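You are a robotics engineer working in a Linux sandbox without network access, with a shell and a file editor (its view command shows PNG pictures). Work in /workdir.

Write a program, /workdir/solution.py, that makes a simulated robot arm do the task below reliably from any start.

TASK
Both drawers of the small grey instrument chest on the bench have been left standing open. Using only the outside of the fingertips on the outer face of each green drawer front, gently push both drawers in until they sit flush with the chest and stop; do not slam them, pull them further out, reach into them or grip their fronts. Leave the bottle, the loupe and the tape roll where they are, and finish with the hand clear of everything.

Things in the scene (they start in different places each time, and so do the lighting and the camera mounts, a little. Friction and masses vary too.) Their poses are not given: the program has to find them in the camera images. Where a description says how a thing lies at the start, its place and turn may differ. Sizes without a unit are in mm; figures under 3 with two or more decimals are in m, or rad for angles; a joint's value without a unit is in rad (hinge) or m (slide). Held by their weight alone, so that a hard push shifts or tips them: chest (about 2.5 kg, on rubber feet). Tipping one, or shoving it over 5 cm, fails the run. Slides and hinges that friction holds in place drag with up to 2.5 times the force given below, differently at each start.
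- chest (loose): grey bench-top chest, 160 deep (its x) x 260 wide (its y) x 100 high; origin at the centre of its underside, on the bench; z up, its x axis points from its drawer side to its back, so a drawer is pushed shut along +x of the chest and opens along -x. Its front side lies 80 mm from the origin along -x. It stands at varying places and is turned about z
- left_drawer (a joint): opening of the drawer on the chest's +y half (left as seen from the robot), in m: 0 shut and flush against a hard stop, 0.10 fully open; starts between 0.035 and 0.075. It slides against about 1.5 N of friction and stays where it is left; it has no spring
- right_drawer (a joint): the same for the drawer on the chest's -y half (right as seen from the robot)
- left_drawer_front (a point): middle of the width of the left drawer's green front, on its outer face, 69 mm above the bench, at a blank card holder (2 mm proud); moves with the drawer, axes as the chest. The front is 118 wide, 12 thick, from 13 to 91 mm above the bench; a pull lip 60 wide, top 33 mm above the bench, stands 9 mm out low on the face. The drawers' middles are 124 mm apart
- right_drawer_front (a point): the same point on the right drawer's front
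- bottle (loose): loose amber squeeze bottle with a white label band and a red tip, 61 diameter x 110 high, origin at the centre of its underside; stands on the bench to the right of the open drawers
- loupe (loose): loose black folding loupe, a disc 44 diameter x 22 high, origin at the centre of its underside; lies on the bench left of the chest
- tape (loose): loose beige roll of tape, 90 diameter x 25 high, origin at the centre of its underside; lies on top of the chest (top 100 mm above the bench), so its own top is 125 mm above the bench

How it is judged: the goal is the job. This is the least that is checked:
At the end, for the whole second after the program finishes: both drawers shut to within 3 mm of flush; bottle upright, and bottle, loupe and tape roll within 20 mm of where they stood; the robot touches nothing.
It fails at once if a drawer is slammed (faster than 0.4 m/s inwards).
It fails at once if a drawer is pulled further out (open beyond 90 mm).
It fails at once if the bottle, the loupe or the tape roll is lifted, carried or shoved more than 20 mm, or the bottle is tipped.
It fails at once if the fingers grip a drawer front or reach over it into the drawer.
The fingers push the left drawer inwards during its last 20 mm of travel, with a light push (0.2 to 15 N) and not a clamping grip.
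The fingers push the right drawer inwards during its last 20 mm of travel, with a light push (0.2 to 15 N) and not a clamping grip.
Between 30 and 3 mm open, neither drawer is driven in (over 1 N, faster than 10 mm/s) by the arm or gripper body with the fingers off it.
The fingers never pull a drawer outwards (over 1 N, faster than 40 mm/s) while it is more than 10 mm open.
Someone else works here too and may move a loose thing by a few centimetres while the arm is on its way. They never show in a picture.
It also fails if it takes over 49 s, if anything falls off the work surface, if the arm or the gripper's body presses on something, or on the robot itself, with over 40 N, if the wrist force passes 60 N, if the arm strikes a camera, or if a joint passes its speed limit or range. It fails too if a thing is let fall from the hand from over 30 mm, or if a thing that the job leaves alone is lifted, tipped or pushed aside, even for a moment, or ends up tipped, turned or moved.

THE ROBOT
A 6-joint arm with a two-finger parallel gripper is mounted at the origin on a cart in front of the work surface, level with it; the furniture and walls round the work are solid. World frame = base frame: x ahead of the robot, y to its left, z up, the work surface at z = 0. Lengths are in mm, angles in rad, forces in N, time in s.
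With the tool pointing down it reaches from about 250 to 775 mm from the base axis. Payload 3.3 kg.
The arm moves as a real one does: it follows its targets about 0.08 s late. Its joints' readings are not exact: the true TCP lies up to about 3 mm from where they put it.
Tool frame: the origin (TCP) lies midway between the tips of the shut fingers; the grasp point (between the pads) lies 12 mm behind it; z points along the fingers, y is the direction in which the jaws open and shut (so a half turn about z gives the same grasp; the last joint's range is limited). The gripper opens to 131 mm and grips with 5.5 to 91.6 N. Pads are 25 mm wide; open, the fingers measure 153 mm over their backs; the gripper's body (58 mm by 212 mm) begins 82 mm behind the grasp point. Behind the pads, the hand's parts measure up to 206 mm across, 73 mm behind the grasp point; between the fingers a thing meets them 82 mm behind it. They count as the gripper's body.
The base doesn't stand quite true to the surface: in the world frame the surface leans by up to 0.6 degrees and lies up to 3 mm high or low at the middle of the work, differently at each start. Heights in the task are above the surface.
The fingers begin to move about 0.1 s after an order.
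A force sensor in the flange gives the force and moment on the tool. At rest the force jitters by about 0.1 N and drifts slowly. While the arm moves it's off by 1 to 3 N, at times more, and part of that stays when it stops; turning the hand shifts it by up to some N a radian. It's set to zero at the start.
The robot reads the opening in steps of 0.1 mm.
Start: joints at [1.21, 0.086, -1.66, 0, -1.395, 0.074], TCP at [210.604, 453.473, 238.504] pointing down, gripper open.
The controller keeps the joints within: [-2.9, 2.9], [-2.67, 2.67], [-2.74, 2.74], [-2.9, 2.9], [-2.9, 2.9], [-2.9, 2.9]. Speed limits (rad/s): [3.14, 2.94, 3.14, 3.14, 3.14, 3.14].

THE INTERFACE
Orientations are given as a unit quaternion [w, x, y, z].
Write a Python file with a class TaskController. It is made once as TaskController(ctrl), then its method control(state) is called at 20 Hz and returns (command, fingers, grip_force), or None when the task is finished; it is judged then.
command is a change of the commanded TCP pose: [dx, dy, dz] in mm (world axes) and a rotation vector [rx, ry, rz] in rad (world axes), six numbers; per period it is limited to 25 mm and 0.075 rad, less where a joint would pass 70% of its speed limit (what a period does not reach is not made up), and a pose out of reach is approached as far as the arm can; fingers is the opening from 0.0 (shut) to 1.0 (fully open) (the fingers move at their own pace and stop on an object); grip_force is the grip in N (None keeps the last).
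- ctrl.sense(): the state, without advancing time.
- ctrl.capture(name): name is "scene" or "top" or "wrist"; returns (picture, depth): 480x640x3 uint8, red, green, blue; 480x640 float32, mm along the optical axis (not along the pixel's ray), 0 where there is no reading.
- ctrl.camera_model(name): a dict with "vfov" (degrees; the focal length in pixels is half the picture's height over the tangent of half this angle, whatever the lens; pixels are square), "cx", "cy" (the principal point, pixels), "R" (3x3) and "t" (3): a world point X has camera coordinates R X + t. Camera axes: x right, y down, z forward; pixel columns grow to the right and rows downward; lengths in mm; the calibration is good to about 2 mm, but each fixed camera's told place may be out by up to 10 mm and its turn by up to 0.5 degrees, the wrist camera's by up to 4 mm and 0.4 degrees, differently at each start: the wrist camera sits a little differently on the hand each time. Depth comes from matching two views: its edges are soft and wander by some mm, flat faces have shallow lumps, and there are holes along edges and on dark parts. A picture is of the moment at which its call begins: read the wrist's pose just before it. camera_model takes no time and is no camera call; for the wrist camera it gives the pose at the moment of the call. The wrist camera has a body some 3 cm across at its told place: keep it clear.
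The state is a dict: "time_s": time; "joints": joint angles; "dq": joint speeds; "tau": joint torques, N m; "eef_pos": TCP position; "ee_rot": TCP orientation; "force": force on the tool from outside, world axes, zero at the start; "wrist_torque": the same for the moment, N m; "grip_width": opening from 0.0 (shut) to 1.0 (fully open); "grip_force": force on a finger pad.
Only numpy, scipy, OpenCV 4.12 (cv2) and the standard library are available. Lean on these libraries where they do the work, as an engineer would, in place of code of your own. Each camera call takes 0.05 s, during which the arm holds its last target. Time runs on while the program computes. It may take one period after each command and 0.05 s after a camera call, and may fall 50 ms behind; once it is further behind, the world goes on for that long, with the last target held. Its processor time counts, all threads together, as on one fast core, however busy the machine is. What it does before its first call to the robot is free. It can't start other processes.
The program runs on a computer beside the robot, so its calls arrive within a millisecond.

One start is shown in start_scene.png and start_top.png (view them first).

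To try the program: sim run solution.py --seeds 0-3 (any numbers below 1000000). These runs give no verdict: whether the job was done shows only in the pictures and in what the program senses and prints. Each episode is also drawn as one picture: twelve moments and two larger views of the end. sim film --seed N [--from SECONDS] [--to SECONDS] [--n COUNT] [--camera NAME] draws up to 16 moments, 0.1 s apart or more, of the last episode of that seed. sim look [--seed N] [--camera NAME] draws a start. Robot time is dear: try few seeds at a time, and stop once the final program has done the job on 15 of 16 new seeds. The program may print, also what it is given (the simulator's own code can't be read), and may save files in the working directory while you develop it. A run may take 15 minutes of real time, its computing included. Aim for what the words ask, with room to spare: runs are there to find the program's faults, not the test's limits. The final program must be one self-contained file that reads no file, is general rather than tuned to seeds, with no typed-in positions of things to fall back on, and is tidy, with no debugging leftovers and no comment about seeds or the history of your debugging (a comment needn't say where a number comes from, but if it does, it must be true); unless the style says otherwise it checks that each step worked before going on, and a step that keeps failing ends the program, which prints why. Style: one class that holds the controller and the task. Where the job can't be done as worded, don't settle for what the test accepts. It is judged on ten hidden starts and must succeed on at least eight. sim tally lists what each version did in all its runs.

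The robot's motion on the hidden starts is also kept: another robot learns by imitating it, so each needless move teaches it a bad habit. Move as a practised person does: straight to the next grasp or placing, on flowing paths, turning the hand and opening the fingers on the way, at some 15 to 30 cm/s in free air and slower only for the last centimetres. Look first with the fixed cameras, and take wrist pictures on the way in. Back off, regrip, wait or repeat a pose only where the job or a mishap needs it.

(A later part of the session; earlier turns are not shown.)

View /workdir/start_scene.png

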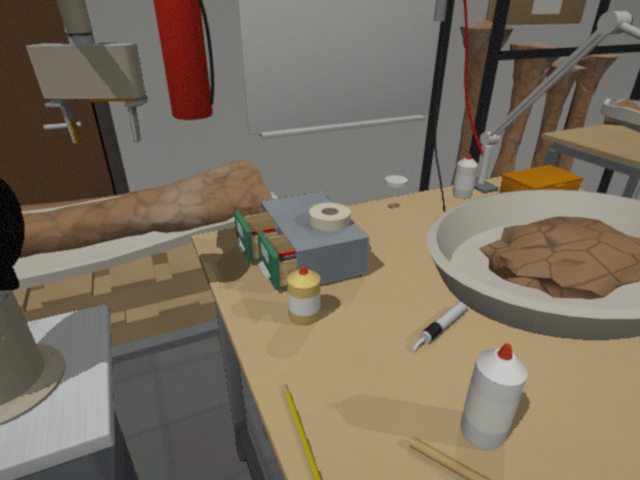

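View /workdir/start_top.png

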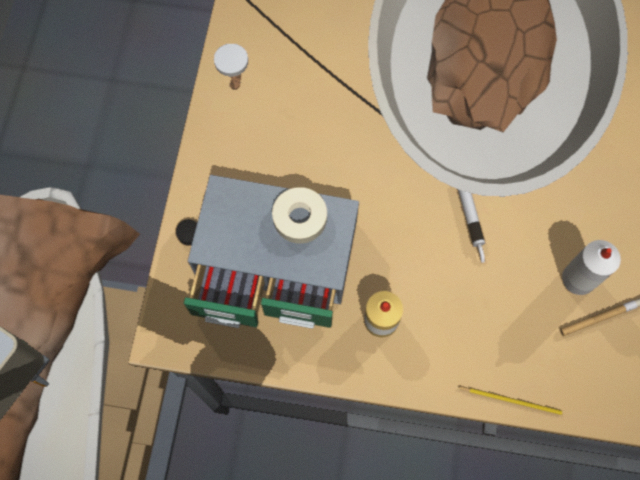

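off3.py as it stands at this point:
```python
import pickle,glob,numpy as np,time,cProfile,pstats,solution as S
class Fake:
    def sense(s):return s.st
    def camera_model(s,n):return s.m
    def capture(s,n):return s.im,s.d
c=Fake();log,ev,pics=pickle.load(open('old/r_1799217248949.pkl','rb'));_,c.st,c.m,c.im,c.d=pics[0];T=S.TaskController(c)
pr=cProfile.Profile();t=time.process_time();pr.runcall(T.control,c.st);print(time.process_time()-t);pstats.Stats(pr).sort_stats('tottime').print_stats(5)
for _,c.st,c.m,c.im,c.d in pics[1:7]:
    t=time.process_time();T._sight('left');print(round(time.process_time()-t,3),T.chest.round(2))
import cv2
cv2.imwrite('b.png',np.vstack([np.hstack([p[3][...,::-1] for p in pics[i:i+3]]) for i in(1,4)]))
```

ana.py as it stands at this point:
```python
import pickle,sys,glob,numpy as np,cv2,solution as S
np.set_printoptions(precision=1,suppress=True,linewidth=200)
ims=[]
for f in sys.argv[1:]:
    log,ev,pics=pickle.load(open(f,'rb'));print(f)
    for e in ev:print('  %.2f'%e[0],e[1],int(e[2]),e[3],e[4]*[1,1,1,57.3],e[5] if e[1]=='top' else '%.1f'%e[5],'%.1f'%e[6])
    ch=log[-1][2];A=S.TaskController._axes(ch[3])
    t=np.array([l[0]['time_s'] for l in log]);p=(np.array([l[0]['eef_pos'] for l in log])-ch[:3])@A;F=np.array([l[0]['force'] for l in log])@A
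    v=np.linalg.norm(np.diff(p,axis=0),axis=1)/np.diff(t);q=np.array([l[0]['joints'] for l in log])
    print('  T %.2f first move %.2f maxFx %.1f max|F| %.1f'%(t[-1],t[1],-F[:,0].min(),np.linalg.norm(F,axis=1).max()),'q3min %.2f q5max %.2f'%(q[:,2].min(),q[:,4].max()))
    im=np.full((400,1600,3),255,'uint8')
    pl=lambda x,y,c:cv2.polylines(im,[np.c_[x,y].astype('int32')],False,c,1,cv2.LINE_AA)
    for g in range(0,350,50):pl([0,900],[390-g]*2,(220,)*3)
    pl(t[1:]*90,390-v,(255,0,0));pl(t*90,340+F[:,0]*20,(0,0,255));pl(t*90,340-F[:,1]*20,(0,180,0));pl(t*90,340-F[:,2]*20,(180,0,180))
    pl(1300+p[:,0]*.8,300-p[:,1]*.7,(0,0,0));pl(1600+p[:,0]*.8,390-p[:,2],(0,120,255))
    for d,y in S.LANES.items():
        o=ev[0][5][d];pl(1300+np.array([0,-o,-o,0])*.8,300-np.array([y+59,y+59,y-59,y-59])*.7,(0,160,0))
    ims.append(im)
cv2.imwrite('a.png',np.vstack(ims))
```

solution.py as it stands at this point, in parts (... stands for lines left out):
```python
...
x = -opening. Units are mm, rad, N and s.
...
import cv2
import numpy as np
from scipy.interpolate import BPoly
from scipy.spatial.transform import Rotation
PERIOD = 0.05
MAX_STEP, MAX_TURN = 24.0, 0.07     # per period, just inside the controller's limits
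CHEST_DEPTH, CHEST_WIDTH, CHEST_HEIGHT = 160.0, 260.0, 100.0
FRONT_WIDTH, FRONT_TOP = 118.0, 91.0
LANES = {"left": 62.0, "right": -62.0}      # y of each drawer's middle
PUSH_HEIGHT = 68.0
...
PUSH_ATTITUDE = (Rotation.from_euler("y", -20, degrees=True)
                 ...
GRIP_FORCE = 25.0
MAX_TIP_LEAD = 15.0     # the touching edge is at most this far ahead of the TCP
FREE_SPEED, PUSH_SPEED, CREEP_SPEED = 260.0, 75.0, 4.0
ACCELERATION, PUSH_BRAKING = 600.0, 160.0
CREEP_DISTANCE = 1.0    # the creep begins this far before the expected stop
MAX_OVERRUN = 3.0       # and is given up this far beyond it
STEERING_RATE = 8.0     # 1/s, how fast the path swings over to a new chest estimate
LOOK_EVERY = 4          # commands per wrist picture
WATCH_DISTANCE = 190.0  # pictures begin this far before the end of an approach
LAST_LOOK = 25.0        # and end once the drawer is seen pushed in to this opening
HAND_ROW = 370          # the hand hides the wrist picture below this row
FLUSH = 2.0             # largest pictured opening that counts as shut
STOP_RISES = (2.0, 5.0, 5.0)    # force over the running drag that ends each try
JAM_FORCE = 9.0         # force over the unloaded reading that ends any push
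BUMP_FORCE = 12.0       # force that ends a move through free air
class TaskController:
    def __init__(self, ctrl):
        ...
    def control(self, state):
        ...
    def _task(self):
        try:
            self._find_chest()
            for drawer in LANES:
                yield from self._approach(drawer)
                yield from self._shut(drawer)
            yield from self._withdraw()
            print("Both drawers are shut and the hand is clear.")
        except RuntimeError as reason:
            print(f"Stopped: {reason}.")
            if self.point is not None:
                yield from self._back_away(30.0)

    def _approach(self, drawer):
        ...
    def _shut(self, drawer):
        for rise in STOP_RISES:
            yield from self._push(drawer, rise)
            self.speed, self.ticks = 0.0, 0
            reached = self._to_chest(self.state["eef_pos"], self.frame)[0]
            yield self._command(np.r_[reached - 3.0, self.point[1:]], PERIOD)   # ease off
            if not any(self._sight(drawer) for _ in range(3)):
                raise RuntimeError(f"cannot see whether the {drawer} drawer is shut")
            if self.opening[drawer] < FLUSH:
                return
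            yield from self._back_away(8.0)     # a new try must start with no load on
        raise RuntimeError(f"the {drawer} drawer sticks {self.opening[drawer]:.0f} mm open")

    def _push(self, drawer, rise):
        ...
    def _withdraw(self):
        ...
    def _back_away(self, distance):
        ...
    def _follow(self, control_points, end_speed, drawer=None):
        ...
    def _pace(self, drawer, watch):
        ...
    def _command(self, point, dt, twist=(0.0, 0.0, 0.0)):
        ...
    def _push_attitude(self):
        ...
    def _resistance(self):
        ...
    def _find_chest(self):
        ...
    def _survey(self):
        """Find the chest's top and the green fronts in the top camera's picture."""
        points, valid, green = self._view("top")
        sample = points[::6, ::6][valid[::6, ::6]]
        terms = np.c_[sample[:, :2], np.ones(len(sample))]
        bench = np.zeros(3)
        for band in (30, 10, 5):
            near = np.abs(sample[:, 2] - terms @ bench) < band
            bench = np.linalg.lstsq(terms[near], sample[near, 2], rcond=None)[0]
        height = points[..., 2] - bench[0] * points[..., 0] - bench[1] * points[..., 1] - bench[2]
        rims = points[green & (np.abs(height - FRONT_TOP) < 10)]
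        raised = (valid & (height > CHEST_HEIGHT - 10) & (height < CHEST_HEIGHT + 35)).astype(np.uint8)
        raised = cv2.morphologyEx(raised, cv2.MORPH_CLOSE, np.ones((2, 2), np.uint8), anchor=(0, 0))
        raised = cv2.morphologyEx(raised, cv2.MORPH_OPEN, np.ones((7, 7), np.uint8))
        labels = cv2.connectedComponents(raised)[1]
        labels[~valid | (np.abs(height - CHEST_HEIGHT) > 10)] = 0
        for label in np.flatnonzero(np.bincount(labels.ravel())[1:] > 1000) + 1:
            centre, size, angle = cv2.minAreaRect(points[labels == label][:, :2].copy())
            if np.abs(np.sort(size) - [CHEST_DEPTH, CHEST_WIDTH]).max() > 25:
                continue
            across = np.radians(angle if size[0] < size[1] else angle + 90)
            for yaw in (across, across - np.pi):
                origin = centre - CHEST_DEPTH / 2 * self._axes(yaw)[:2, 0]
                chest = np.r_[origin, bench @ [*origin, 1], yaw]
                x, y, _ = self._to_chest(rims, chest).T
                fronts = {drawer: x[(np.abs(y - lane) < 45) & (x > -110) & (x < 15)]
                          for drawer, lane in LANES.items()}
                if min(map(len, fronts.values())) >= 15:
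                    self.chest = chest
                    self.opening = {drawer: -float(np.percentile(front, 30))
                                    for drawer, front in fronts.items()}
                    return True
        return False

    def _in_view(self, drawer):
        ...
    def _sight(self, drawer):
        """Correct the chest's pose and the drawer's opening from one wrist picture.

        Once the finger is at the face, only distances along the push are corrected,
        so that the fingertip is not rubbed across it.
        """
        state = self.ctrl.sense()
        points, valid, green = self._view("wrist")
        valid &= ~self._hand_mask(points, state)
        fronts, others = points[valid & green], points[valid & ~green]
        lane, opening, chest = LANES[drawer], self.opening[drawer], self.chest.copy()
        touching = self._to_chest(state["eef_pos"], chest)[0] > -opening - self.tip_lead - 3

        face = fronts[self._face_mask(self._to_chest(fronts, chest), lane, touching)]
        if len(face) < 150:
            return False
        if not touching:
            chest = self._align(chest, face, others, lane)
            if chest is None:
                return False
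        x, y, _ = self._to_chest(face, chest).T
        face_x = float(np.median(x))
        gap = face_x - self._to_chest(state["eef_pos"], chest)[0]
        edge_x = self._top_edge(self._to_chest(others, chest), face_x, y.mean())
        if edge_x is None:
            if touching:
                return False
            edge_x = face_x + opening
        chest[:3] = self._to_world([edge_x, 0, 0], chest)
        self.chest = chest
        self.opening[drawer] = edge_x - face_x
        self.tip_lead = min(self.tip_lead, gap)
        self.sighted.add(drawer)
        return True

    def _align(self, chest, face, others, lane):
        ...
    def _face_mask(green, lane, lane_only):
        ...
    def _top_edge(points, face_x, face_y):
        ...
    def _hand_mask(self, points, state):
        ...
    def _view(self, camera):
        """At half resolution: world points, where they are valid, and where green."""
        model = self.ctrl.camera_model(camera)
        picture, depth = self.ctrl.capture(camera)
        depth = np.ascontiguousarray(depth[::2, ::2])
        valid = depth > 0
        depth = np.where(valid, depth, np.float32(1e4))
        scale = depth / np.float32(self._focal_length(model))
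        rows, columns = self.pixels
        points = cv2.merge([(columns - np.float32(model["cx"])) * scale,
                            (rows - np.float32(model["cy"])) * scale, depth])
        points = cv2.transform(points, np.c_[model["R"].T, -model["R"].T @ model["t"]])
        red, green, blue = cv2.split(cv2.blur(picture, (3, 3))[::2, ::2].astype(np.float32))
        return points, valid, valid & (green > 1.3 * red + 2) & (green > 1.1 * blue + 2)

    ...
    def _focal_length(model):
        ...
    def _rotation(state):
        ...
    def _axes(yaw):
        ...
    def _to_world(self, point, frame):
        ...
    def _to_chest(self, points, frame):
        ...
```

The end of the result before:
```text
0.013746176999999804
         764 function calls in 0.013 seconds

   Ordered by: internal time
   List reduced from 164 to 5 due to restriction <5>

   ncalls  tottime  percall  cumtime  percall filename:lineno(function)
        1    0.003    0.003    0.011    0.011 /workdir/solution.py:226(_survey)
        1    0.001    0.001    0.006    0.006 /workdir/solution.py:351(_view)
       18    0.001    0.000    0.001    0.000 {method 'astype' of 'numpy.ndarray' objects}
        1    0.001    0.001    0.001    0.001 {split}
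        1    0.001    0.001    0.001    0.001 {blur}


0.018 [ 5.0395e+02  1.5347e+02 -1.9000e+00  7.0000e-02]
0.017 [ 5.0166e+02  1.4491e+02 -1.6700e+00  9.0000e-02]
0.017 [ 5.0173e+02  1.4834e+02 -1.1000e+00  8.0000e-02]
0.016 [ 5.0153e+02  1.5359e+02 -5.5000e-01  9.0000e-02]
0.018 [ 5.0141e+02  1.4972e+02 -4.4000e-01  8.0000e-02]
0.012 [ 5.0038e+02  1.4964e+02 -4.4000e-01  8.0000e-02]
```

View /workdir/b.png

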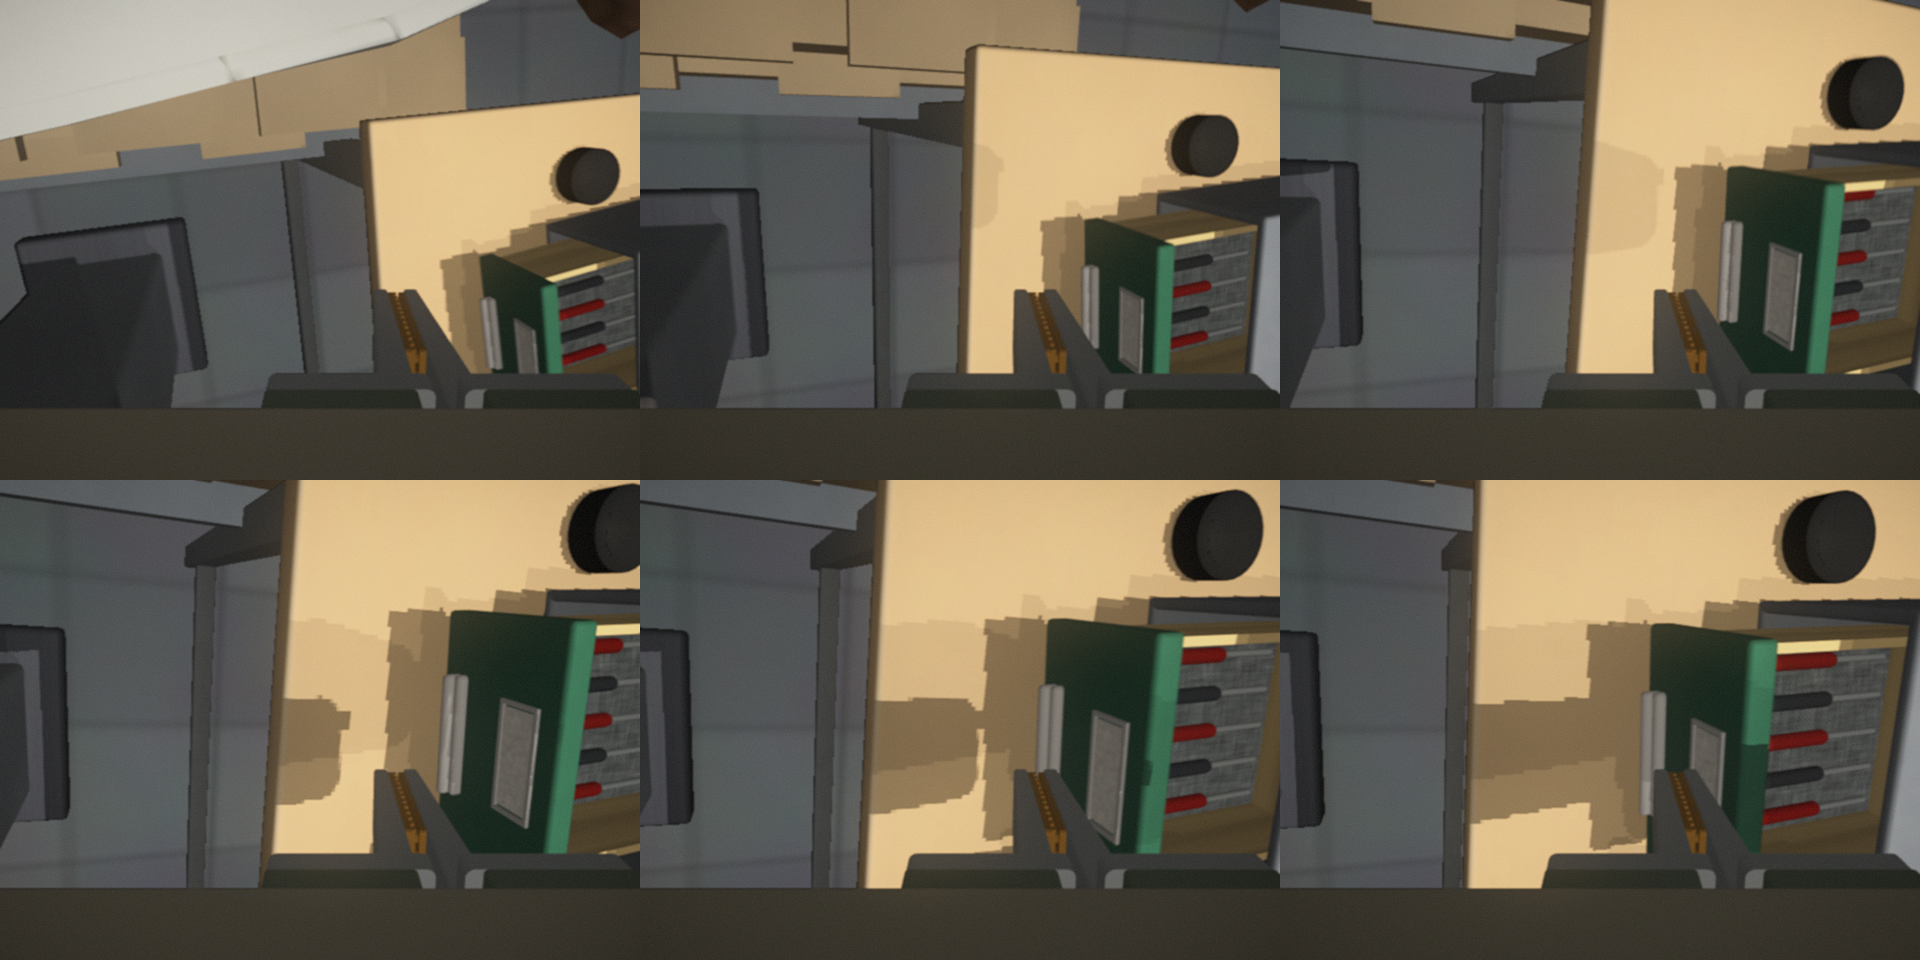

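```bash
cd /workdir; cat > off4.py <<'E'
import pickle,glob,numpy as np,cv2,solution as S
np.set_printoptions(precision=2,suppress=True)
class Fake:
    def sense(s):return s.st
    def camera_model(s,n):return s.m
    def capture(s,n):return s.im,s.d
c=Fake()
for f in sorted(glob.glob('old/r_*')):
    log,ev,pics=pickle.load(open(f,'rb'));_,c.st,c.m,c.im,c.d=pics[0];T=S.TaskController(c)
    ws=[p for p in pics if p[0]=='wrist'];t0=[e for e in ev[1:] if e[1]=='left' and e[5]<2][0]
    _,c.st,c.m,c.im,c.d=[p for p in ws if abs(p[1]['time_s']-t0[0])<.01][0]
    P,v,g=T._view('wrist');L=T._to_chest(P,t0[4]);v&=~T._hand_mask(P,c.st);I=cv2.blur(c.im,(3,3))[::2,::2].astype(float)
    k=v&(abs(L[...,0])<2)&(L[...,1]>96)&(L[...,1]<116)&(L[...,2]>38)&(L[...,2]<83);top=v&(abs(L[...,2]-100)<3)
    m=np.median(I[k],0);t=np.median(I[top],0)
    print(m,'g/r %.2f g/b %.2f'%(m[1]/m[0],m[1]/m[2]),'frac %.2f'%g[k].mean(),'| top',t,'g/r %.2f g/b %.2f'%(t[1]/t[0],t[1]/t[2]),'%.2f'%g[top].mean())
log,ev,pics=pickle.load(open('old/r_1799217248949.pkl','rb'));o=[]
for _,c.st,c.m,c.im,c.d in pics[1:7]:
    P,v,g=T._view('wrist');im=c.im[::2,::2,::-1].copy();im[g]=(0,255,0);im[~v]=(255,0,0);o.append(cv2.resize(im,None,fx=2,fy=2,interpolation=0))
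cv2.imwrite('b.png',np.vstack([np.hstack(o[:3]),np.hstack(o[3:])]))
E
python3 off4.py
```

View /workdir/b.png

```text
[27. 49. 36.] g/r 1.81 g/b 1.36 frac 1.00 | top [130. 132. 128.] g/r 1.02 g/b 1.03 0.00
[23. 36. 27.] g/r 1.57 g/b 1.33 frac 0.99 | top [122. 127. 125.] g/r 1.04 g/b 1.02 0.00
[13. 26. 17.] g/r 2.00 g/b 1.53 frac 1.00 | top [ 96. 102.  97.] g/r 1.06 g/b 1.05 0.00
[20. 37. 26.] g/r 1.85 g/b 1.42 frac 1.00 | top [90. 87. 87.] g/r 0.97 g/b 1.00 0.00
[15. 30. 22.] g/r 2.00 g/b 1.36 frac 1.00 | top [106. 111. 112.] g/r 1.05 g/b 0.99 0.00
[16. 30. 22.] g/r 1.88 g/b 1.36 frac 1.00 | top [106. 109. 107.] g/r 1.03 g/b 1.02 0.00
[19. 35. 24.] g/r 1.84 g/b 1.46 frac 1.00 | top [125. 120. 111.] g/r 0.96 g/b 1.08 0.00
[23. 35. 27.] g/r 1.52 g/b 1.30 frac 0.98 | top [125. 128. 130.] g/r 1.02 g/b 0.98 0.00
[26. 48. 33.] g/r 1.85 g/b 1.45 frac 1.00 | top [65. 66. 62.] g/r 1.02 g/b 1.06 0.00
[17. 31. 23.] g/r 1.82 g/b 1.35 frac 1.00 | top [108. 115. 113.] g/r 1.06 g/b 1.02 0.00
```

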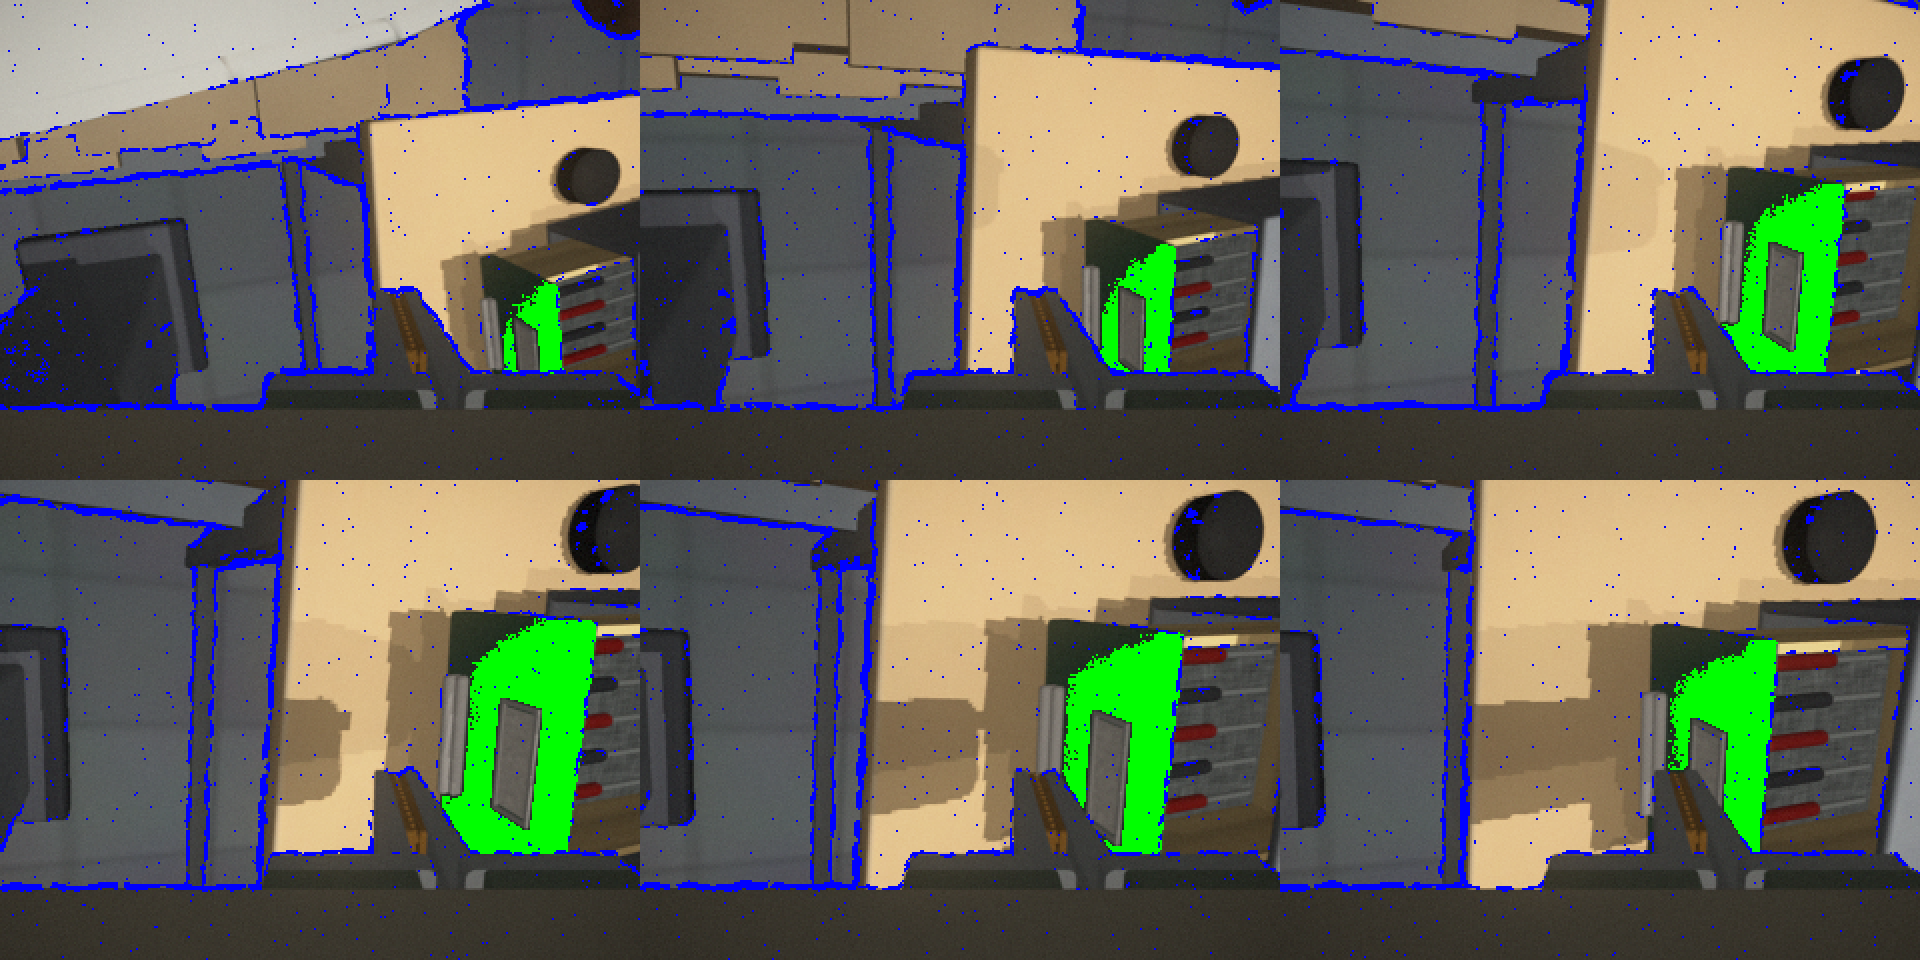

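```bash
cd /workdir; python3 - <<'E'
s=open('solution.py').read()
s=s.replace("        return points, valid, valid & (green > 1.3 * red + 2) & (green > 1.1 * blue + 2)","        return points, valid, valid & (0.92 * green > red + 2) & (0.94 * green > blue + 2)")
open('solution.py','w').write(s)
E
python3 off4.py; python3 off3.py | tail -6; cat > off5.py <<'E'
import pickle,glob,numpy as np,cv2,solution as S
np.set_printoptions(precision=1,suppress=True)
class Fake:
    def sense(s):return s.st
    def camera_model(s,n):return s.m
    def capture(s,n):return s.im,s.d
c=Fake();o=[]
for f in sorted(glob.glob('old/r_*')):
    log,ev,pics=pickle.load(open(f,'rb'));_,c.st,c.m,c.im,c.d=pics[0];T=S.TaskController(c);T._find_chest();print(T.chest*[1,1,1,57.3],T.opening)
    P,v,g=T._view('top');im=c.im[::2,::2,::-1].copy();im[g]=(0,255,0);o.append(im)
cv2.imwrite('a.png',np.vstack([np.hstack(o[:5]),np.hstack(o[5:10])]))
E
python3 off5.py
```

View /workdir/a.png

```text
[27. 49. 36.] g/r 1.81 g/b 1.36 frac 1.00 | top [130. 132. 128.] g/r 1.02 g/b 1.03 0.00
[23. 36. 27.] g/r 1.57 g/b 1.33 frac 1.00 | top [122. 127. 125.] g/r 1.04 g/b 1.02 0.00
[13. 26. 17.] g/r 2.00 g/b 1.53 frac 1.00 | top [ 96. 102.  97.] g/r 1.06 g/b 1.05 0.00
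[20. 37. 26.] g/r 1.85 g/b 1.42 frac 1.00 | top [90. 87. 87.] g/r 0.97 g/b 1.00 0.00
[15. 30. 22.] g/r 2.00 g/b 1.36 frac 1.00 | top [106. 111. 112.] g/r 1.05 g/b 0.99 0.00
[16. 30. 22.] g/r 1.88 g/b 1.36 frac 1.00 | top [106. 109. 107.] g/r 1.03 g/b 1.02 0.00
[19. 35. 24.] g/r 1.84 g/b 1.46 frac 1.00 | top [125. 120. 111.] g/r 0.96 g/b 1.08 0.00
[23. 35. 27.] g/r 1.52 g/b 1.30 frac 1.00 | top [125. 128. 130.] g/r 1.02 g/b 0.98 0.00
[26. 48. 33.] g/r 1.85 g/b 1.45 frac 1.00 | top [65. 66. 62.] g/r 1.02 g/b 1.06 0.00
[17. 31. 23.] g/r 1.82 g/b 1.35 frac 1.00 | top [108. 115. 113.] g/r 1.06 g/b 1.02 0.00
0.011 [ 5.0392e+02  1.5482e+02 -1.9000e+00  7.0000e-02]
0.011 [ 5.0052e+02  1.5536e+02 -1.6700e+00  8.0000e-02]
0.013 [ 5.0121e+02  1.5498e+02 -1.1100e+00  8.0000e-02]
0.012 [ 5.0144e+02  1.5506e+02 -5.5000e-01  9.0000e-02]
0.012 [ 5.0126e+02  1.5480e+02 -4.4000e-01  8.0000e-02]
0.009 [ 5.0031e+02  1.5472e+02 -4.4000e-01  8.0000e-02]
[509.8 154.9  -0.5  -0.2] {'left': 38.99431920330097, 'right': 50.55129932669925}
[486.9 146.3   1.9 -10. ] {'left': 54.46857257631573, 'right': 51.07994372393592}
[525.2 163.9   9.3 -11. ] {'left': 52.81372569314682, 'right': 64.40348363026455}
[564.9 107.1  -1.   -9.1] {'left': 35.365841479542226, 'right': 47.55422231604953}
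[540.5 176.2   2.   -4.4] {'left': 73.43393709147875, 'right': 62.39961322718493}
[550.9 172.9   2.8  -8.9] {'left': 47.59799998056153, 'right': 69.63159393280773}
[505.4 135.5   3.5   5.4] {'left': 71.48016159480443, 'right': 48.892603832306676}
[515.8 165.5   5.4   4.2] {'left': 68.80566302963368, 'right': 71.778879218787}
[496.3 193.5   3.5 -10.7] {'left': 56.92346315261003, 'right': 39.504165695976475}
[501.5 106.4   0.3 -14.4] {'left': 39.559610164619, 'right': 67.18481368360455}
```

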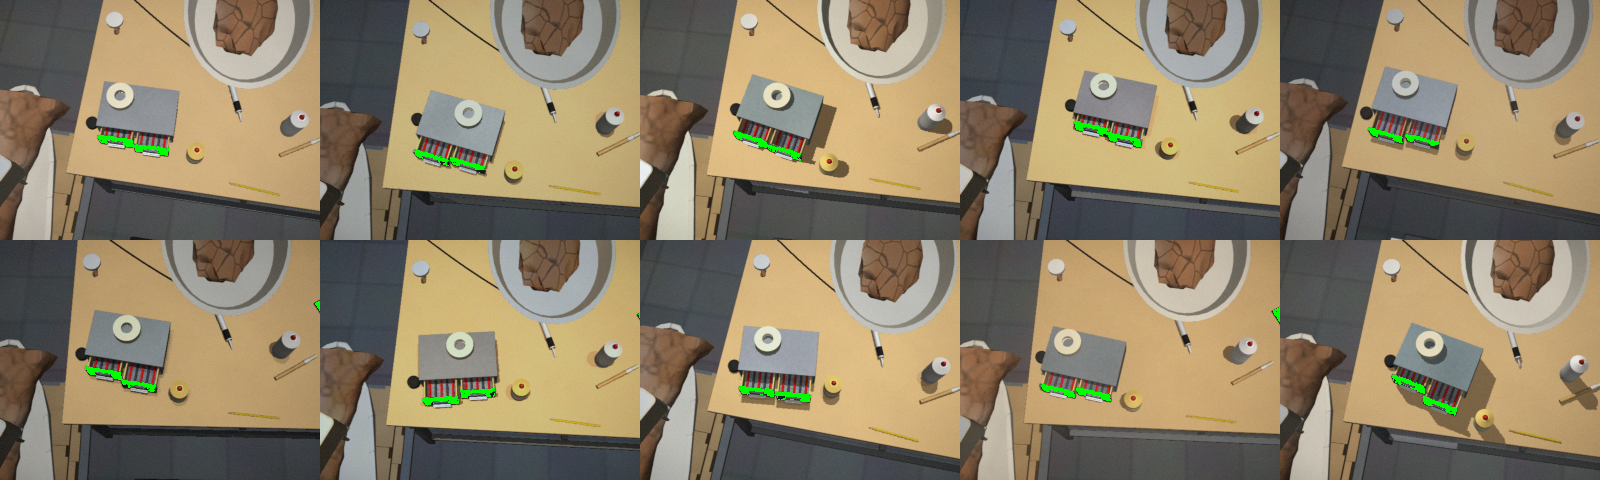

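```bash
cd /workdir; python3 - <<'E'
s=open('solution.py').read()
s=s.replace("fronts, others = points[valid & green], points[valid & ~green]","fronts, points = points[valid & green], points[valid]")
s=s.replace("others","points").replace("(x > -110) & (x < 15)]","(x > -110) & (x < -10)]")
s=s.replace('''            if self.opening[drawer] < FLUSH:
                return
''','''            if self.opening[drawer] < FLUSH:
                print(f"The {drawer} drawer is shut, {self.opening[drawer]:+.1f} mm from flush.")
                return
''').replace("Both drawers are shut and the hand is clear.","Done: the hand is clear.")
open('solution.py','w').write(s)
E
cat solution.py wrap.txt > devB.py; echo 'FLUSH=-5' >> devB.py; sim run devB.py --seeds 9; python3 ana.py data/r_*; mv data/r_* old/; cat solution.py
```

```text
seed 9: ran (9.7 s)
  peaks (forces smoothed over 0.04 s; joint_speed as a share of its limit): {'wrist_N': 11.13, 'joint_speed': 0.31}
  printed:
    Stopped: the left drawer sticks -0 mm open.
    /workdir/data/r_1799217452637.pkl
seed 9 drawn, picture: /workdir/pics/film_17_9.png
1 run
data/r_1799217452637.pkl
  0.00 top 0 True [515.8 165.5   5.4   4.2] {'left': 68.80566302963368, 'right': 71.778879218787} 0.0
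  1.00 left 0 True [504.4 155.2  -1.9   4.5] 68.8 15.0
  1.25 left 0 True [500.3 155.4  -1.7   4.7] 64.4 15.0
  1.50 left 0 True [500.9 154.8  -1.1   4.7] 64.4 15.0
  1.75 left 0 True [501.1 154.3  -0.6   4.8] 64.4 15.0
  2.00 left 0 True [500.9 154.9  -0.5   4.7] 64.4 15.0
  2.25 left 0 True [500.1 154.8  -0.5   4.7] 63.6 15.0
  2.50 left 0 True [500.1 154.8  -0.5   4.7] 51.8 8.4
  2.75 left 0 True [500.4 154.8  -0.5   4.7] 33.9 8.3
  3.00 left 0 True [500.4 154.8  -0.5   4.7] 15.4 8.3
  3.80 left 0 True [500.2 154.8  -0.5   4.7] -0.0 8.3
  5.40 left 0 True [500.2 154.8  -0.5   4.7] -0.0 8.2
  7.00 left 0 True [500.2 154.8  -0.5   4.7] -0.1 8.2
  T 8.35 first move 0.10 maxFx 10.0 max|F| 12.8 q3min -2.39 q5max -0.63
"""Push both drawers of the instrument chest shut with the back of a fingertip.

The top camera finds the chest, and wrist pictures taken on the move keep that
estimate true. Each drawer is pushed until the force sensor feels its hard stop,
and a wrist picture then confirms that it is flush.

Paths are laid out in the chest frame: origin on the bench under the middle of the
chest's front side, x into the chest, y to the left, z up. A drawer's face lies at
x = -opening. Units are mm, rad, N and s.
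"""
import cv2
import numpy as np
from scipy.interpolate import BPoly
from scipy.spatial.transform import Rotation

PERIOD = 0.05
MAX_STEP, MAX_TURN = 24.0, 0.07     # per period, just inside the controller's limits

CHEST_DEPTH, CHEST_WIDTH, CHEST_HEIGHT = 160.0, 260.0, 100.0
FRONT_WIDTH, FRONT_TOP = 118.0, 91.0
LANES = {"left": 62.0, "right": -62.0}      # y of each drawer's middle
PUSH_HEIGHT = 68.0

# The jaw axis lies along the push and the hand leans back from the chest, so only
# the back of one fingertip touches, and the hand's narrow side faces the bottle.
PUSH_ATTITUDE = (Rotation.from_euler("y", -20, degrees=True)
                 * Rotation.from_matrix([[0, 1, 0], [1, 0, 0], [0, 0, -1]]))
GRIP_FORCE = 25.0
MAX_TIP_LEAD = 15.0     # the touching edge is at most this far ahead of the TCP

FREE_SPEED, PUSH_SPEED, CREEP_SPEED = 260.0, 75.0, 4.0
ACCELERATION, PUSH_BRAKING = 600.0, 160.0
CREEP_DISTANCE = 1.0    # the creep begins this far before the expected stop
MAX_OVERRUN = 3.0       # and is given up this far beyond it
STEERING_RATE = 8.0     # 1/s, how fast the path swings over to a new chest estimate

LOOK_EVERY = 4          # commands per wrist picture
WATCH_DISTANCE = 190.0  # pictures begin this far before the end of an approach
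LAST_LOOK = 25.0        # and end once the drawer is seen pushed in to this opening
HAND_ROW = 370          # the hand hides the wrist picture below this row
FLUSH = 2.0             # largest pictured opening that counts as shut
STOP_RISES = (2.0, 5.0, 5.0)    # force over the running drag that ends each try
JAM_FORCE = 9.0         # force over the unloaded reading that ends any push
BUMP_FORCE = 12.0       # force that ends a move through free air


class TaskController:
    def __init__(self, ctrl):
        cv2.setNumThreads(1)
        self.ctrl = ctrl
        self.pixels = np.mgrid[0:480:2, 0:640:2].astype(np.float32)
        self.chest = None               # best estimate: x, y, z, yaw in the world
        self.frame = None               # the same, smoothed; paths are followed in it
        self.frame_rate = np.zeros(4)
        self.opening = {}
        self.sighted = set()            # drawers that the wrist camera has seen
        self.tip_lead = MAX_TIP_LEAD    # least gap pictured between TCP and this face
        self.point = None               # commanded TCP in self.frame
        self.speed = 0.0
        self.ticks = 0
        self.state = ctrl.sense()
        self.target = np.array(self.state["eef_pos"], float)
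        self.attitude = self._rotation(self.state)
        self.steps = self._task()

    def control(self, state):
        self.state = state
        try:
            return next(self.steps), 0.0, GRIP_FORCE
        except StopIteration:
            return None

    # The task

    def _task(self):
        try:
            self._find_chest()
            for drawer in LANES:
                yield from self._approach(drawer)
                yield from self._shut(drawer)
            yield from self._withdraw()
            print("Done: the hand is clear.")
        except RuntimeError as reason:
            print(f"Stopped: {reason}.")
            if self.point is not None:
                yield from self._back_away(30.0)

    def _approach(self, drawer):
        """Sweep into line with the drawer, arriving at pushing speed."""
        self.tip_lead = MAX_TIP_LEAD
        start = self.point
        entry = np.array([-self.opening[drawer] - MAX_TIP_LEAD, LANES[drawer], PUSH_HEIGHT])
        if self.sighted:    # back out far enough to round the corner of the open drawer
            entry[0] -= 10
            rear = entry[0] - 35
            bends = [[rear, start[1], start[2]], [rear, entry[1], entry[2]]]
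        else:               # stay high, where the wrist camera sees the drawer early
            entry[0] -= 25
            above = entry + [-55, 10, 90]
            bends = [(start + above) / 2, above, entry + [-45, 0, 0]]
        yield from self._follow([start, *bends, entry], PUSH_SPEED, drawer)
        if drawer not in self.sighted and not any(self._sight(drawer) for _ in range(3)):
            raise RuntimeError(f"the wrist camera cannot find the {drawer} drawer")

    def _shut(self, drawer):
        for rise in STOP_RISES:
            yield from self._push(drawer, rise)
            self.speed, self.ticks = 0.0, 0
            reached = self._to_chest(self.state["eef_pos"], self.frame)[0]
            yield self._command(np.r_[reached - 3.0, self.point[1:]], PERIOD)   # ease off
            if not any(self._sight(drawer) for _ in range(3)):
                raise RuntimeError(f"cannot see whether the {drawer} drawer is shut")
            if self.opening[drawer] < FLUSH:
                print(f"The {drawer} drawer is shut, {self.opening[drawer]:+.1f} mm from flush.")
                return
            yield from self._back_away(8.0)     # a new try must start with no load on
        raise RuntimeError(f"the {drawer} drawer sticks {self.opening[drawer]:.0f} mm open")

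    def _push(self, drawer, rise):
        """Push straight in, braking to a creep just short of flush, until it resists.

        A picture taken while the finger drives the drawer shows how far the tip
        leads the TCP, and so where the stop will come, whatever the camera's offset.
        """
        forces = [self._resistance()]
        while True:
            to_go = -self.tip_lead - self._to_chest(self.target, self.chest)[0]
            if to_go < -MAX_OVERRUN:
                return
            dt = self._pace(drawer, self.opening[drawer] > LAST_LOOK)
            room = max(to_go - self.speed * dt - CREEP_DISTANCE, 0.0)
            self.speed = min(self.speed + ACCELERATION * dt, PUSH_SPEED,
                             np.sqrt(CREEP_SPEED ** 2 + 2 * PUSH_BRAKING * room))
            yield self._command(self.point + [self.speed * dt, 0, 0], dt)
            force = self._resistance()
            at_stop = to_go < 6 and force > np.median(forces[-12:]) + rise
            if at_stop or force > forces[0] + JAM_FORCE:
                return
            forces.append(force)

    def _withdraw(self):
        yield from self._follow(self.point + np.array([[0, 0, 0], [-35, 0, 0], [-60, 0, 30]]), 0.0)
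        if self._to_chest(self.state["eef_pos"], self.chest)[0] > -2 * MAX_TIP_LEAD:
            raise RuntimeError("the hand did not come away from the chest")

    def _back_away(self, distance):
        """After a mishap, draw the hand straight back from the chest."""
        profile = np.hanning(14)[1:]
        for step in distance * profile / profile.sum():
            yield self._command(self.point - [step, 0, 0], PERIOD)

    # Motion

    def _follow(self, control_points, end_speed, drawer=None):
        """Run along a Bezier curve, turning the hand and watching the drawer on the way."""
        curve = BPoly(np.array(control_points, float)[:, None], [0, 1])
        u = np.linspace(0, 1, 200)
        path, tangent = curve(u), curve(u, 1)
        arc = np.r_[0, np.cumsum(np.linalg.norm(np.diff(path, axis=0), axis=1))]
        curvature = (np.linalg.norm(np.cross(tangent, curve(u, 2)), axis=1)
                     / np.linalg.norm(tangent, axis=1) ** 3)
        squared = ACCELERATION / np.maximum(curvature, ACCELERATION / FREE_SPEED ** 2)
        squared[-1] = end_speed ** 2
        braking = 2 * ACCELERATION * arc
        limit = np.sqrt(np.minimum.accumulate((squared + braking)[::-1])[::-1] - braking)
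        twist = (self._push_attitude().inv() * self.attitude).as_rotvec()
        done = 0.0
        while True:
            if np.linalg.norm(self.state["force"]) > BUMP_FORCE and done > 10:
                raise RuntimeError("the hand ran into something on its way")
            ahead = np.interp(done + self.speed * PERIOD, arc, limit)
            speed = max(min(self.speed + ACCELERATION * PERIOD, ahead), 20.0)
            if done + speed * PERIOD > arc[-1]:
                return
            dt = self._pace(drawer, drawer is not None and arc[-1] - done < WATCH_DISTANCE)
            self.speed = speed
            done += speed * dt
            point = np.array([np.interp(done, arc, axis) for axis in path.T])
            turned = min(done / (0.75 * arc[-1]), 1.0)
            yield self._command(point, dt, twist * (1 - turned))

    def _pace(self, drawer, watch):
        """Take a wrist picture if one is due; return the time the next step must cover.

        The target stands still for a period during a picture, so the steps before
        and after it are each half as long again, which keeps the arm moving evenly.
        """
        phase = self.ticks % LOOK_EVERY
        if phase == 0 and not (watch and self._in_view(drawer)):
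            return PERIOD
        self.ticks += 1
        if phase == 1:
            self._sight(drawer)
        return 1.5 * PERIOD if phase < 2 else PERIOD

    def _command(self, point, dt, twist=(0.0, 0.0, 0.0)):
        """The pose change that takes the TCP to a point of the chest frame."""
        error = self.frame - self.chest     # decays critically damped
        drift = (self.frame_rate + STEERING_RATE * error) * dt
        decay = np.exp(-STEERING_RATE * dt)
        self.frame = self.chest + (error + drift) * decay
        self.frame_rate = (self.frame_rate - STEERING_RATE * drift) * decay
        self.point = point
        step = self._to_world(point, self.frame) - self.target
        attitude = self._push_attitude() * Rotation.from_rotvec(twist)
        turn = (attitude * self.attitude.inv()).as_rotvec()
        step *= MAX_STEP / max(np.linalg.norm(step), MAX_STEP)
        turn *= MAX_TURN / max(np.linalg.norm(turn), MAX_TURN)
        self.target = self.target + step
        self.attitude = Rotation.from_rotvec(turn) * self.attitude
        return np.r_[step, turn]

    def _push_attitude(self):
        return Rotation.from_euler("z", self.frame[3]) * PUSH_ATTITUDE

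    def _resistance(self):
        return -float(self.state["force"] @ self._axes(self.frame[3])[:, 0])

    # Perception

    def _find_chest(self):
        if not any(self._survey() for _ in range(3)):
            raise RuntimeError("the top camera cannot find the chest and its drawers")
        self.frame = self.chest.copy()
        self.point = self._to_chest(self.target, self.frame)

    def _survey(self):
        """Find the chest's top and the green fronts in the top camera's picture."""
        points, valid, green = self._view("top")
        sample = points[::6, ::6][valid[::6, ::6]]
        terms = np.c_[sample[:, :2], np.ones(len(sample))]
        bench = np.zeros(3)
        for band in (30, 10, 5):
            near = np.abs(sample[:, 2] - terms @ bench) < band
            bench = np.linalg.lstsq(terms[near], sample[near, 2], rcond=None)[0]
        height = points[..., 2] - bench[0] * points[..., 0] - bench[1] * points[..., 1] - bench[2]
        rims = points[green & (np.abs(height - FRONT_TOP) < 10)]
        raised = (valid & (height > CHEST_HEIGHT - 10) & (height < CHEST_HEIGHT + 35)).astype(np.uint8)
        raised = cv2.morphologyEx(raised, cv2.MORPH_CLOSE, np.ones((2, 2), np.uint8), anchor=(0, 0))
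        raised = cv2.morphologyEx(raised, cv2.MORPH_OPEN, np.ones((7, 7), np.uint8))
        labels = cv2.connectedComponents(raised)[1]
        labels[~valid | (np.abs(height - CHEST_HEIGHT) > 10)] = 0
        for label in np.flatnonzero(np.bincount(labels.ravel())[1:] > 1000) + 1:
            centre, size, angle = cv2.minAreaRect(points[labels == label][:, :2].copy())
            if np.abs(np.sort(size) - [CHEST_DEPTH, CHEST_WIDTH]).max() > 25:
                continue
            across = np.radians(angle if size[0] < size[1] else angle + 90)
            for yaw in (across, across - np.pi):
                origin = centre - CHEST_DEPTH / 2 * self._axes(yaw)[:2, 0]
                chest = np.r_[origin, bench @ [*origin, 1], yaw]
                x, y, _ = self._to_chest(rims, chest).T
                fronts = {drawer: x[(np.abs(y - lane) < 45) & (x > -110) & (x < -10)]
                          for drawer, lane in LANES.items()}
                if min(map(len, fronts.values())) >= 15:
                    self.chest = chest
                    self.opening = {drawer: -float(np.percentile(front, 30))
                                    for drawer, front in fronts.items()}
                    return True
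        return False

    def _in_view(self, drawer):
        """Whether the wrist camera should see a useful part of the drawer's face."""
        model = self.ctrl.camera_model("wrist")
        spot = self._to_world([-self.opening[drawer], LANES[drawer] + 20, 50], self.chest)
        x, y, z = model["R"] @ spot + model["t"]
        scale = self._focal_length(model) / z
        return 0 < model["cx"] + scale * x < 640 and 0 < model["cy"] + scale * y < HAND_ROW

    def _sight(self, drawer):
        """Correct the chest's pose and the drawer's opening from one wrist picture.

        Once the finger is at the face, only distances along the push are corrected,
        so that the fingertip is not rubbed across it.
        """
        state = self.ctrl.sense()
        points, valid, green = self._view("wrist")
        valid &= ~self._hand_mask(points, state)
        fronts, points = points[valid & green], points[valid]
        lane, opening, chest = LANES[drawer], self.opening[drawer], self.chest.copy()
        touching = self._to_chest(state["eef_pos"], chest)[0] > -opening - self.tip_lead - 3

        face = fronts[self._face_mask(self._to_chest(fronts, chest), lane, touching)]
        if len(face) < 150:
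            return False
        if not touching:
            chest = self._align(chest, face, points, lane)
            if chest is None:
                return False
        x, y, _ = self._to_chest(face, chest).T
        face_x = float(np.median(x))
        gap = face_x - self._to_chest(state["eef_pos"], chest)[0]
        edge_x = self._top_edge(self._to_chest(points, chest), face_x, y.mean())
        if edge_x is None:
            if touching:
                return False
            edge_x = face_x + opening
        chest[:3] = self._to_world([edge_x, 0, 0], chest)
        self.chest = chest
        self.opening[drawer] = edge_x - face_x
        self.tip_lead = min(self.tip_lead, gap)
        self.sighted.add(drawer)
        return True

    def _align(self, chest, face, points, lane):
        """The chest pose with its height, turn and sideways place set from a wrist picture."""
        x, y, z = self._to_chest(points, chest).T
        bench = z[(np.abs(z) < 20) & (np.abs(x + 50) < 150) & (np.abs(y - lane) < 150)]
        x, y, _ = self._to_chest(face, chest).T
        right_end, left_end = np.percentile(y, [1, 99.5])
        if len(bench) < 300 or left_end - right_end < 20:
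            return None
        slope, offset = np.polyfit(y, x, 1)
        trust = np.clip((left_end - right_end - 30) / 35, 0, 1)     # narrow views give poor angles
        turn = -trust * np.arctan(slope)
        # The camera looks from the left, so the face's left end is the one in view.
        corner = np.array([offset + slope * left_end, left_end, np.median(bench)])
        origin = corner - self._axes(turn) @ [corner[0], lane + FRONT_WIDTH / 2, 0]
        return np.r_[self._to_world(origin, chest), chest[3] + turn]

    @staticmethod
    def _face_mask(green, lane, lane_only):
        """Which green points lie on the upright plane that fills most of a drawer's lane."""
        x, y, z = green.T
        upright = (z > 38) & (z < FRONT_TOP - 8) & (np.abs(x) < 180)
        in_lane = upright & (np.abs(y - lane) < 53)
        none = np.zeros(len(green), bool)
        if in_lane.sum() < 150:
            return none
        line = green[in_lane][::in_lane.sum() // 400 + 1, :2].astype(np.float32)
        dx, dy, x0, y0 = cv2.fitLine(line, cv2.DIST_WELSCH, 1.5, 0.01, 0.001).ravel()
        on_face = upright & (np.abs((x - x0) * dy - (y - y0) * dx) < 2.5)
        if abs(dy) < 0.9 or on_face[in_lane].mean() < 0.5:
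            return none
        return on_face & in_lane if lane_only else on_face

    @staticmethod
    def _top_edge(points, face_x, face_y):
        """The x of the chest top's front edge behind a piece of face, or None if unseen."""
        x, y, z = points.T
        top = (np.abs(z - CHEST_HEIGHT) < 4) & (np.abs(y - face_y) < 24) & (np.abs(x - face_x - 55) < 65)
        x, strips = x[top], (y[top] - face_y) // 8
        edges = [np.sort(x[strips == strip])[2] for strip in np.unique(strips)
                 if np.sum(strips == strip) > 30]
        return float(np.median(edges)) if len(edges) >= 3 else None

    def _hand_mask(self, points, state):
        axes = self._rotation(state).as_matrix()
        x, y, z = cv2.split(cv2.transform(points, np.c_[axes.T, -axes.T @ state["eef_pos"]]))
        hand = (z < -70) | ((z < 3) & (np.abs(x) < 18) & (np.abs(y) < 14))
        return cv2.dilate(hand.astype(np.uint8), np.ones((7, 7), np.uint8)) > 0

    def _view(self, camera):
        """At half resolution: world points, where they are valid, and where green."""
        model = self.ctrl.camera_model(camera)
        picture, depth = self.ctrl.capture(camera)
        depth = np.ascontiguousarray(depth[::2, ::2])
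        valid = depth > 0
        depth = np.where(valid, depth, np.float32(1e4))
        scale = depth / np.float32(self._focal_length(model))
        rows, columns = self.pixels
        points = cv2.merge([(columns - np.float32(model["cx"])) * scale,
                            (rows - np.float32(model["cy"])) * scale, depth])
        points = cv2.transform(points, np.c_[model["R"].T, -model["R"].T @ model["t"]])
        red, green, blue = cv2.split(cv2.blur(picture, (3, 3))[::2, ::2].astype(np.float32))
        return points, valid, valid & (0.92 * green > red + 2) & (0.94 * green > blue + 2)

    # Geometry

    @staticmethod
    def _focal_length(model):
        return 240 / np.tan(np.radians(model["vfov"]) / 2)

    @staticmethod
    def _rotation(state):
        return Rotation.from_quat(np.roll(state["ee_rot"], -1))

    @staticmethod
    def _axes(yaw):
        cos, sin = np.cos(yaw), np.sin(yaw)
        return np.array([[cos, -sin, 0], [sin, cos, 0], [0, 0, 1]])

    def _to_world(self, point, frame):
        return frame[:3] + self._axes(frame[3]) @ point

    def _to_chest(self, points, frame):
        return np.einsum("...i,ij->...j", points - frame[:3], self._axes(frame[3]))
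```

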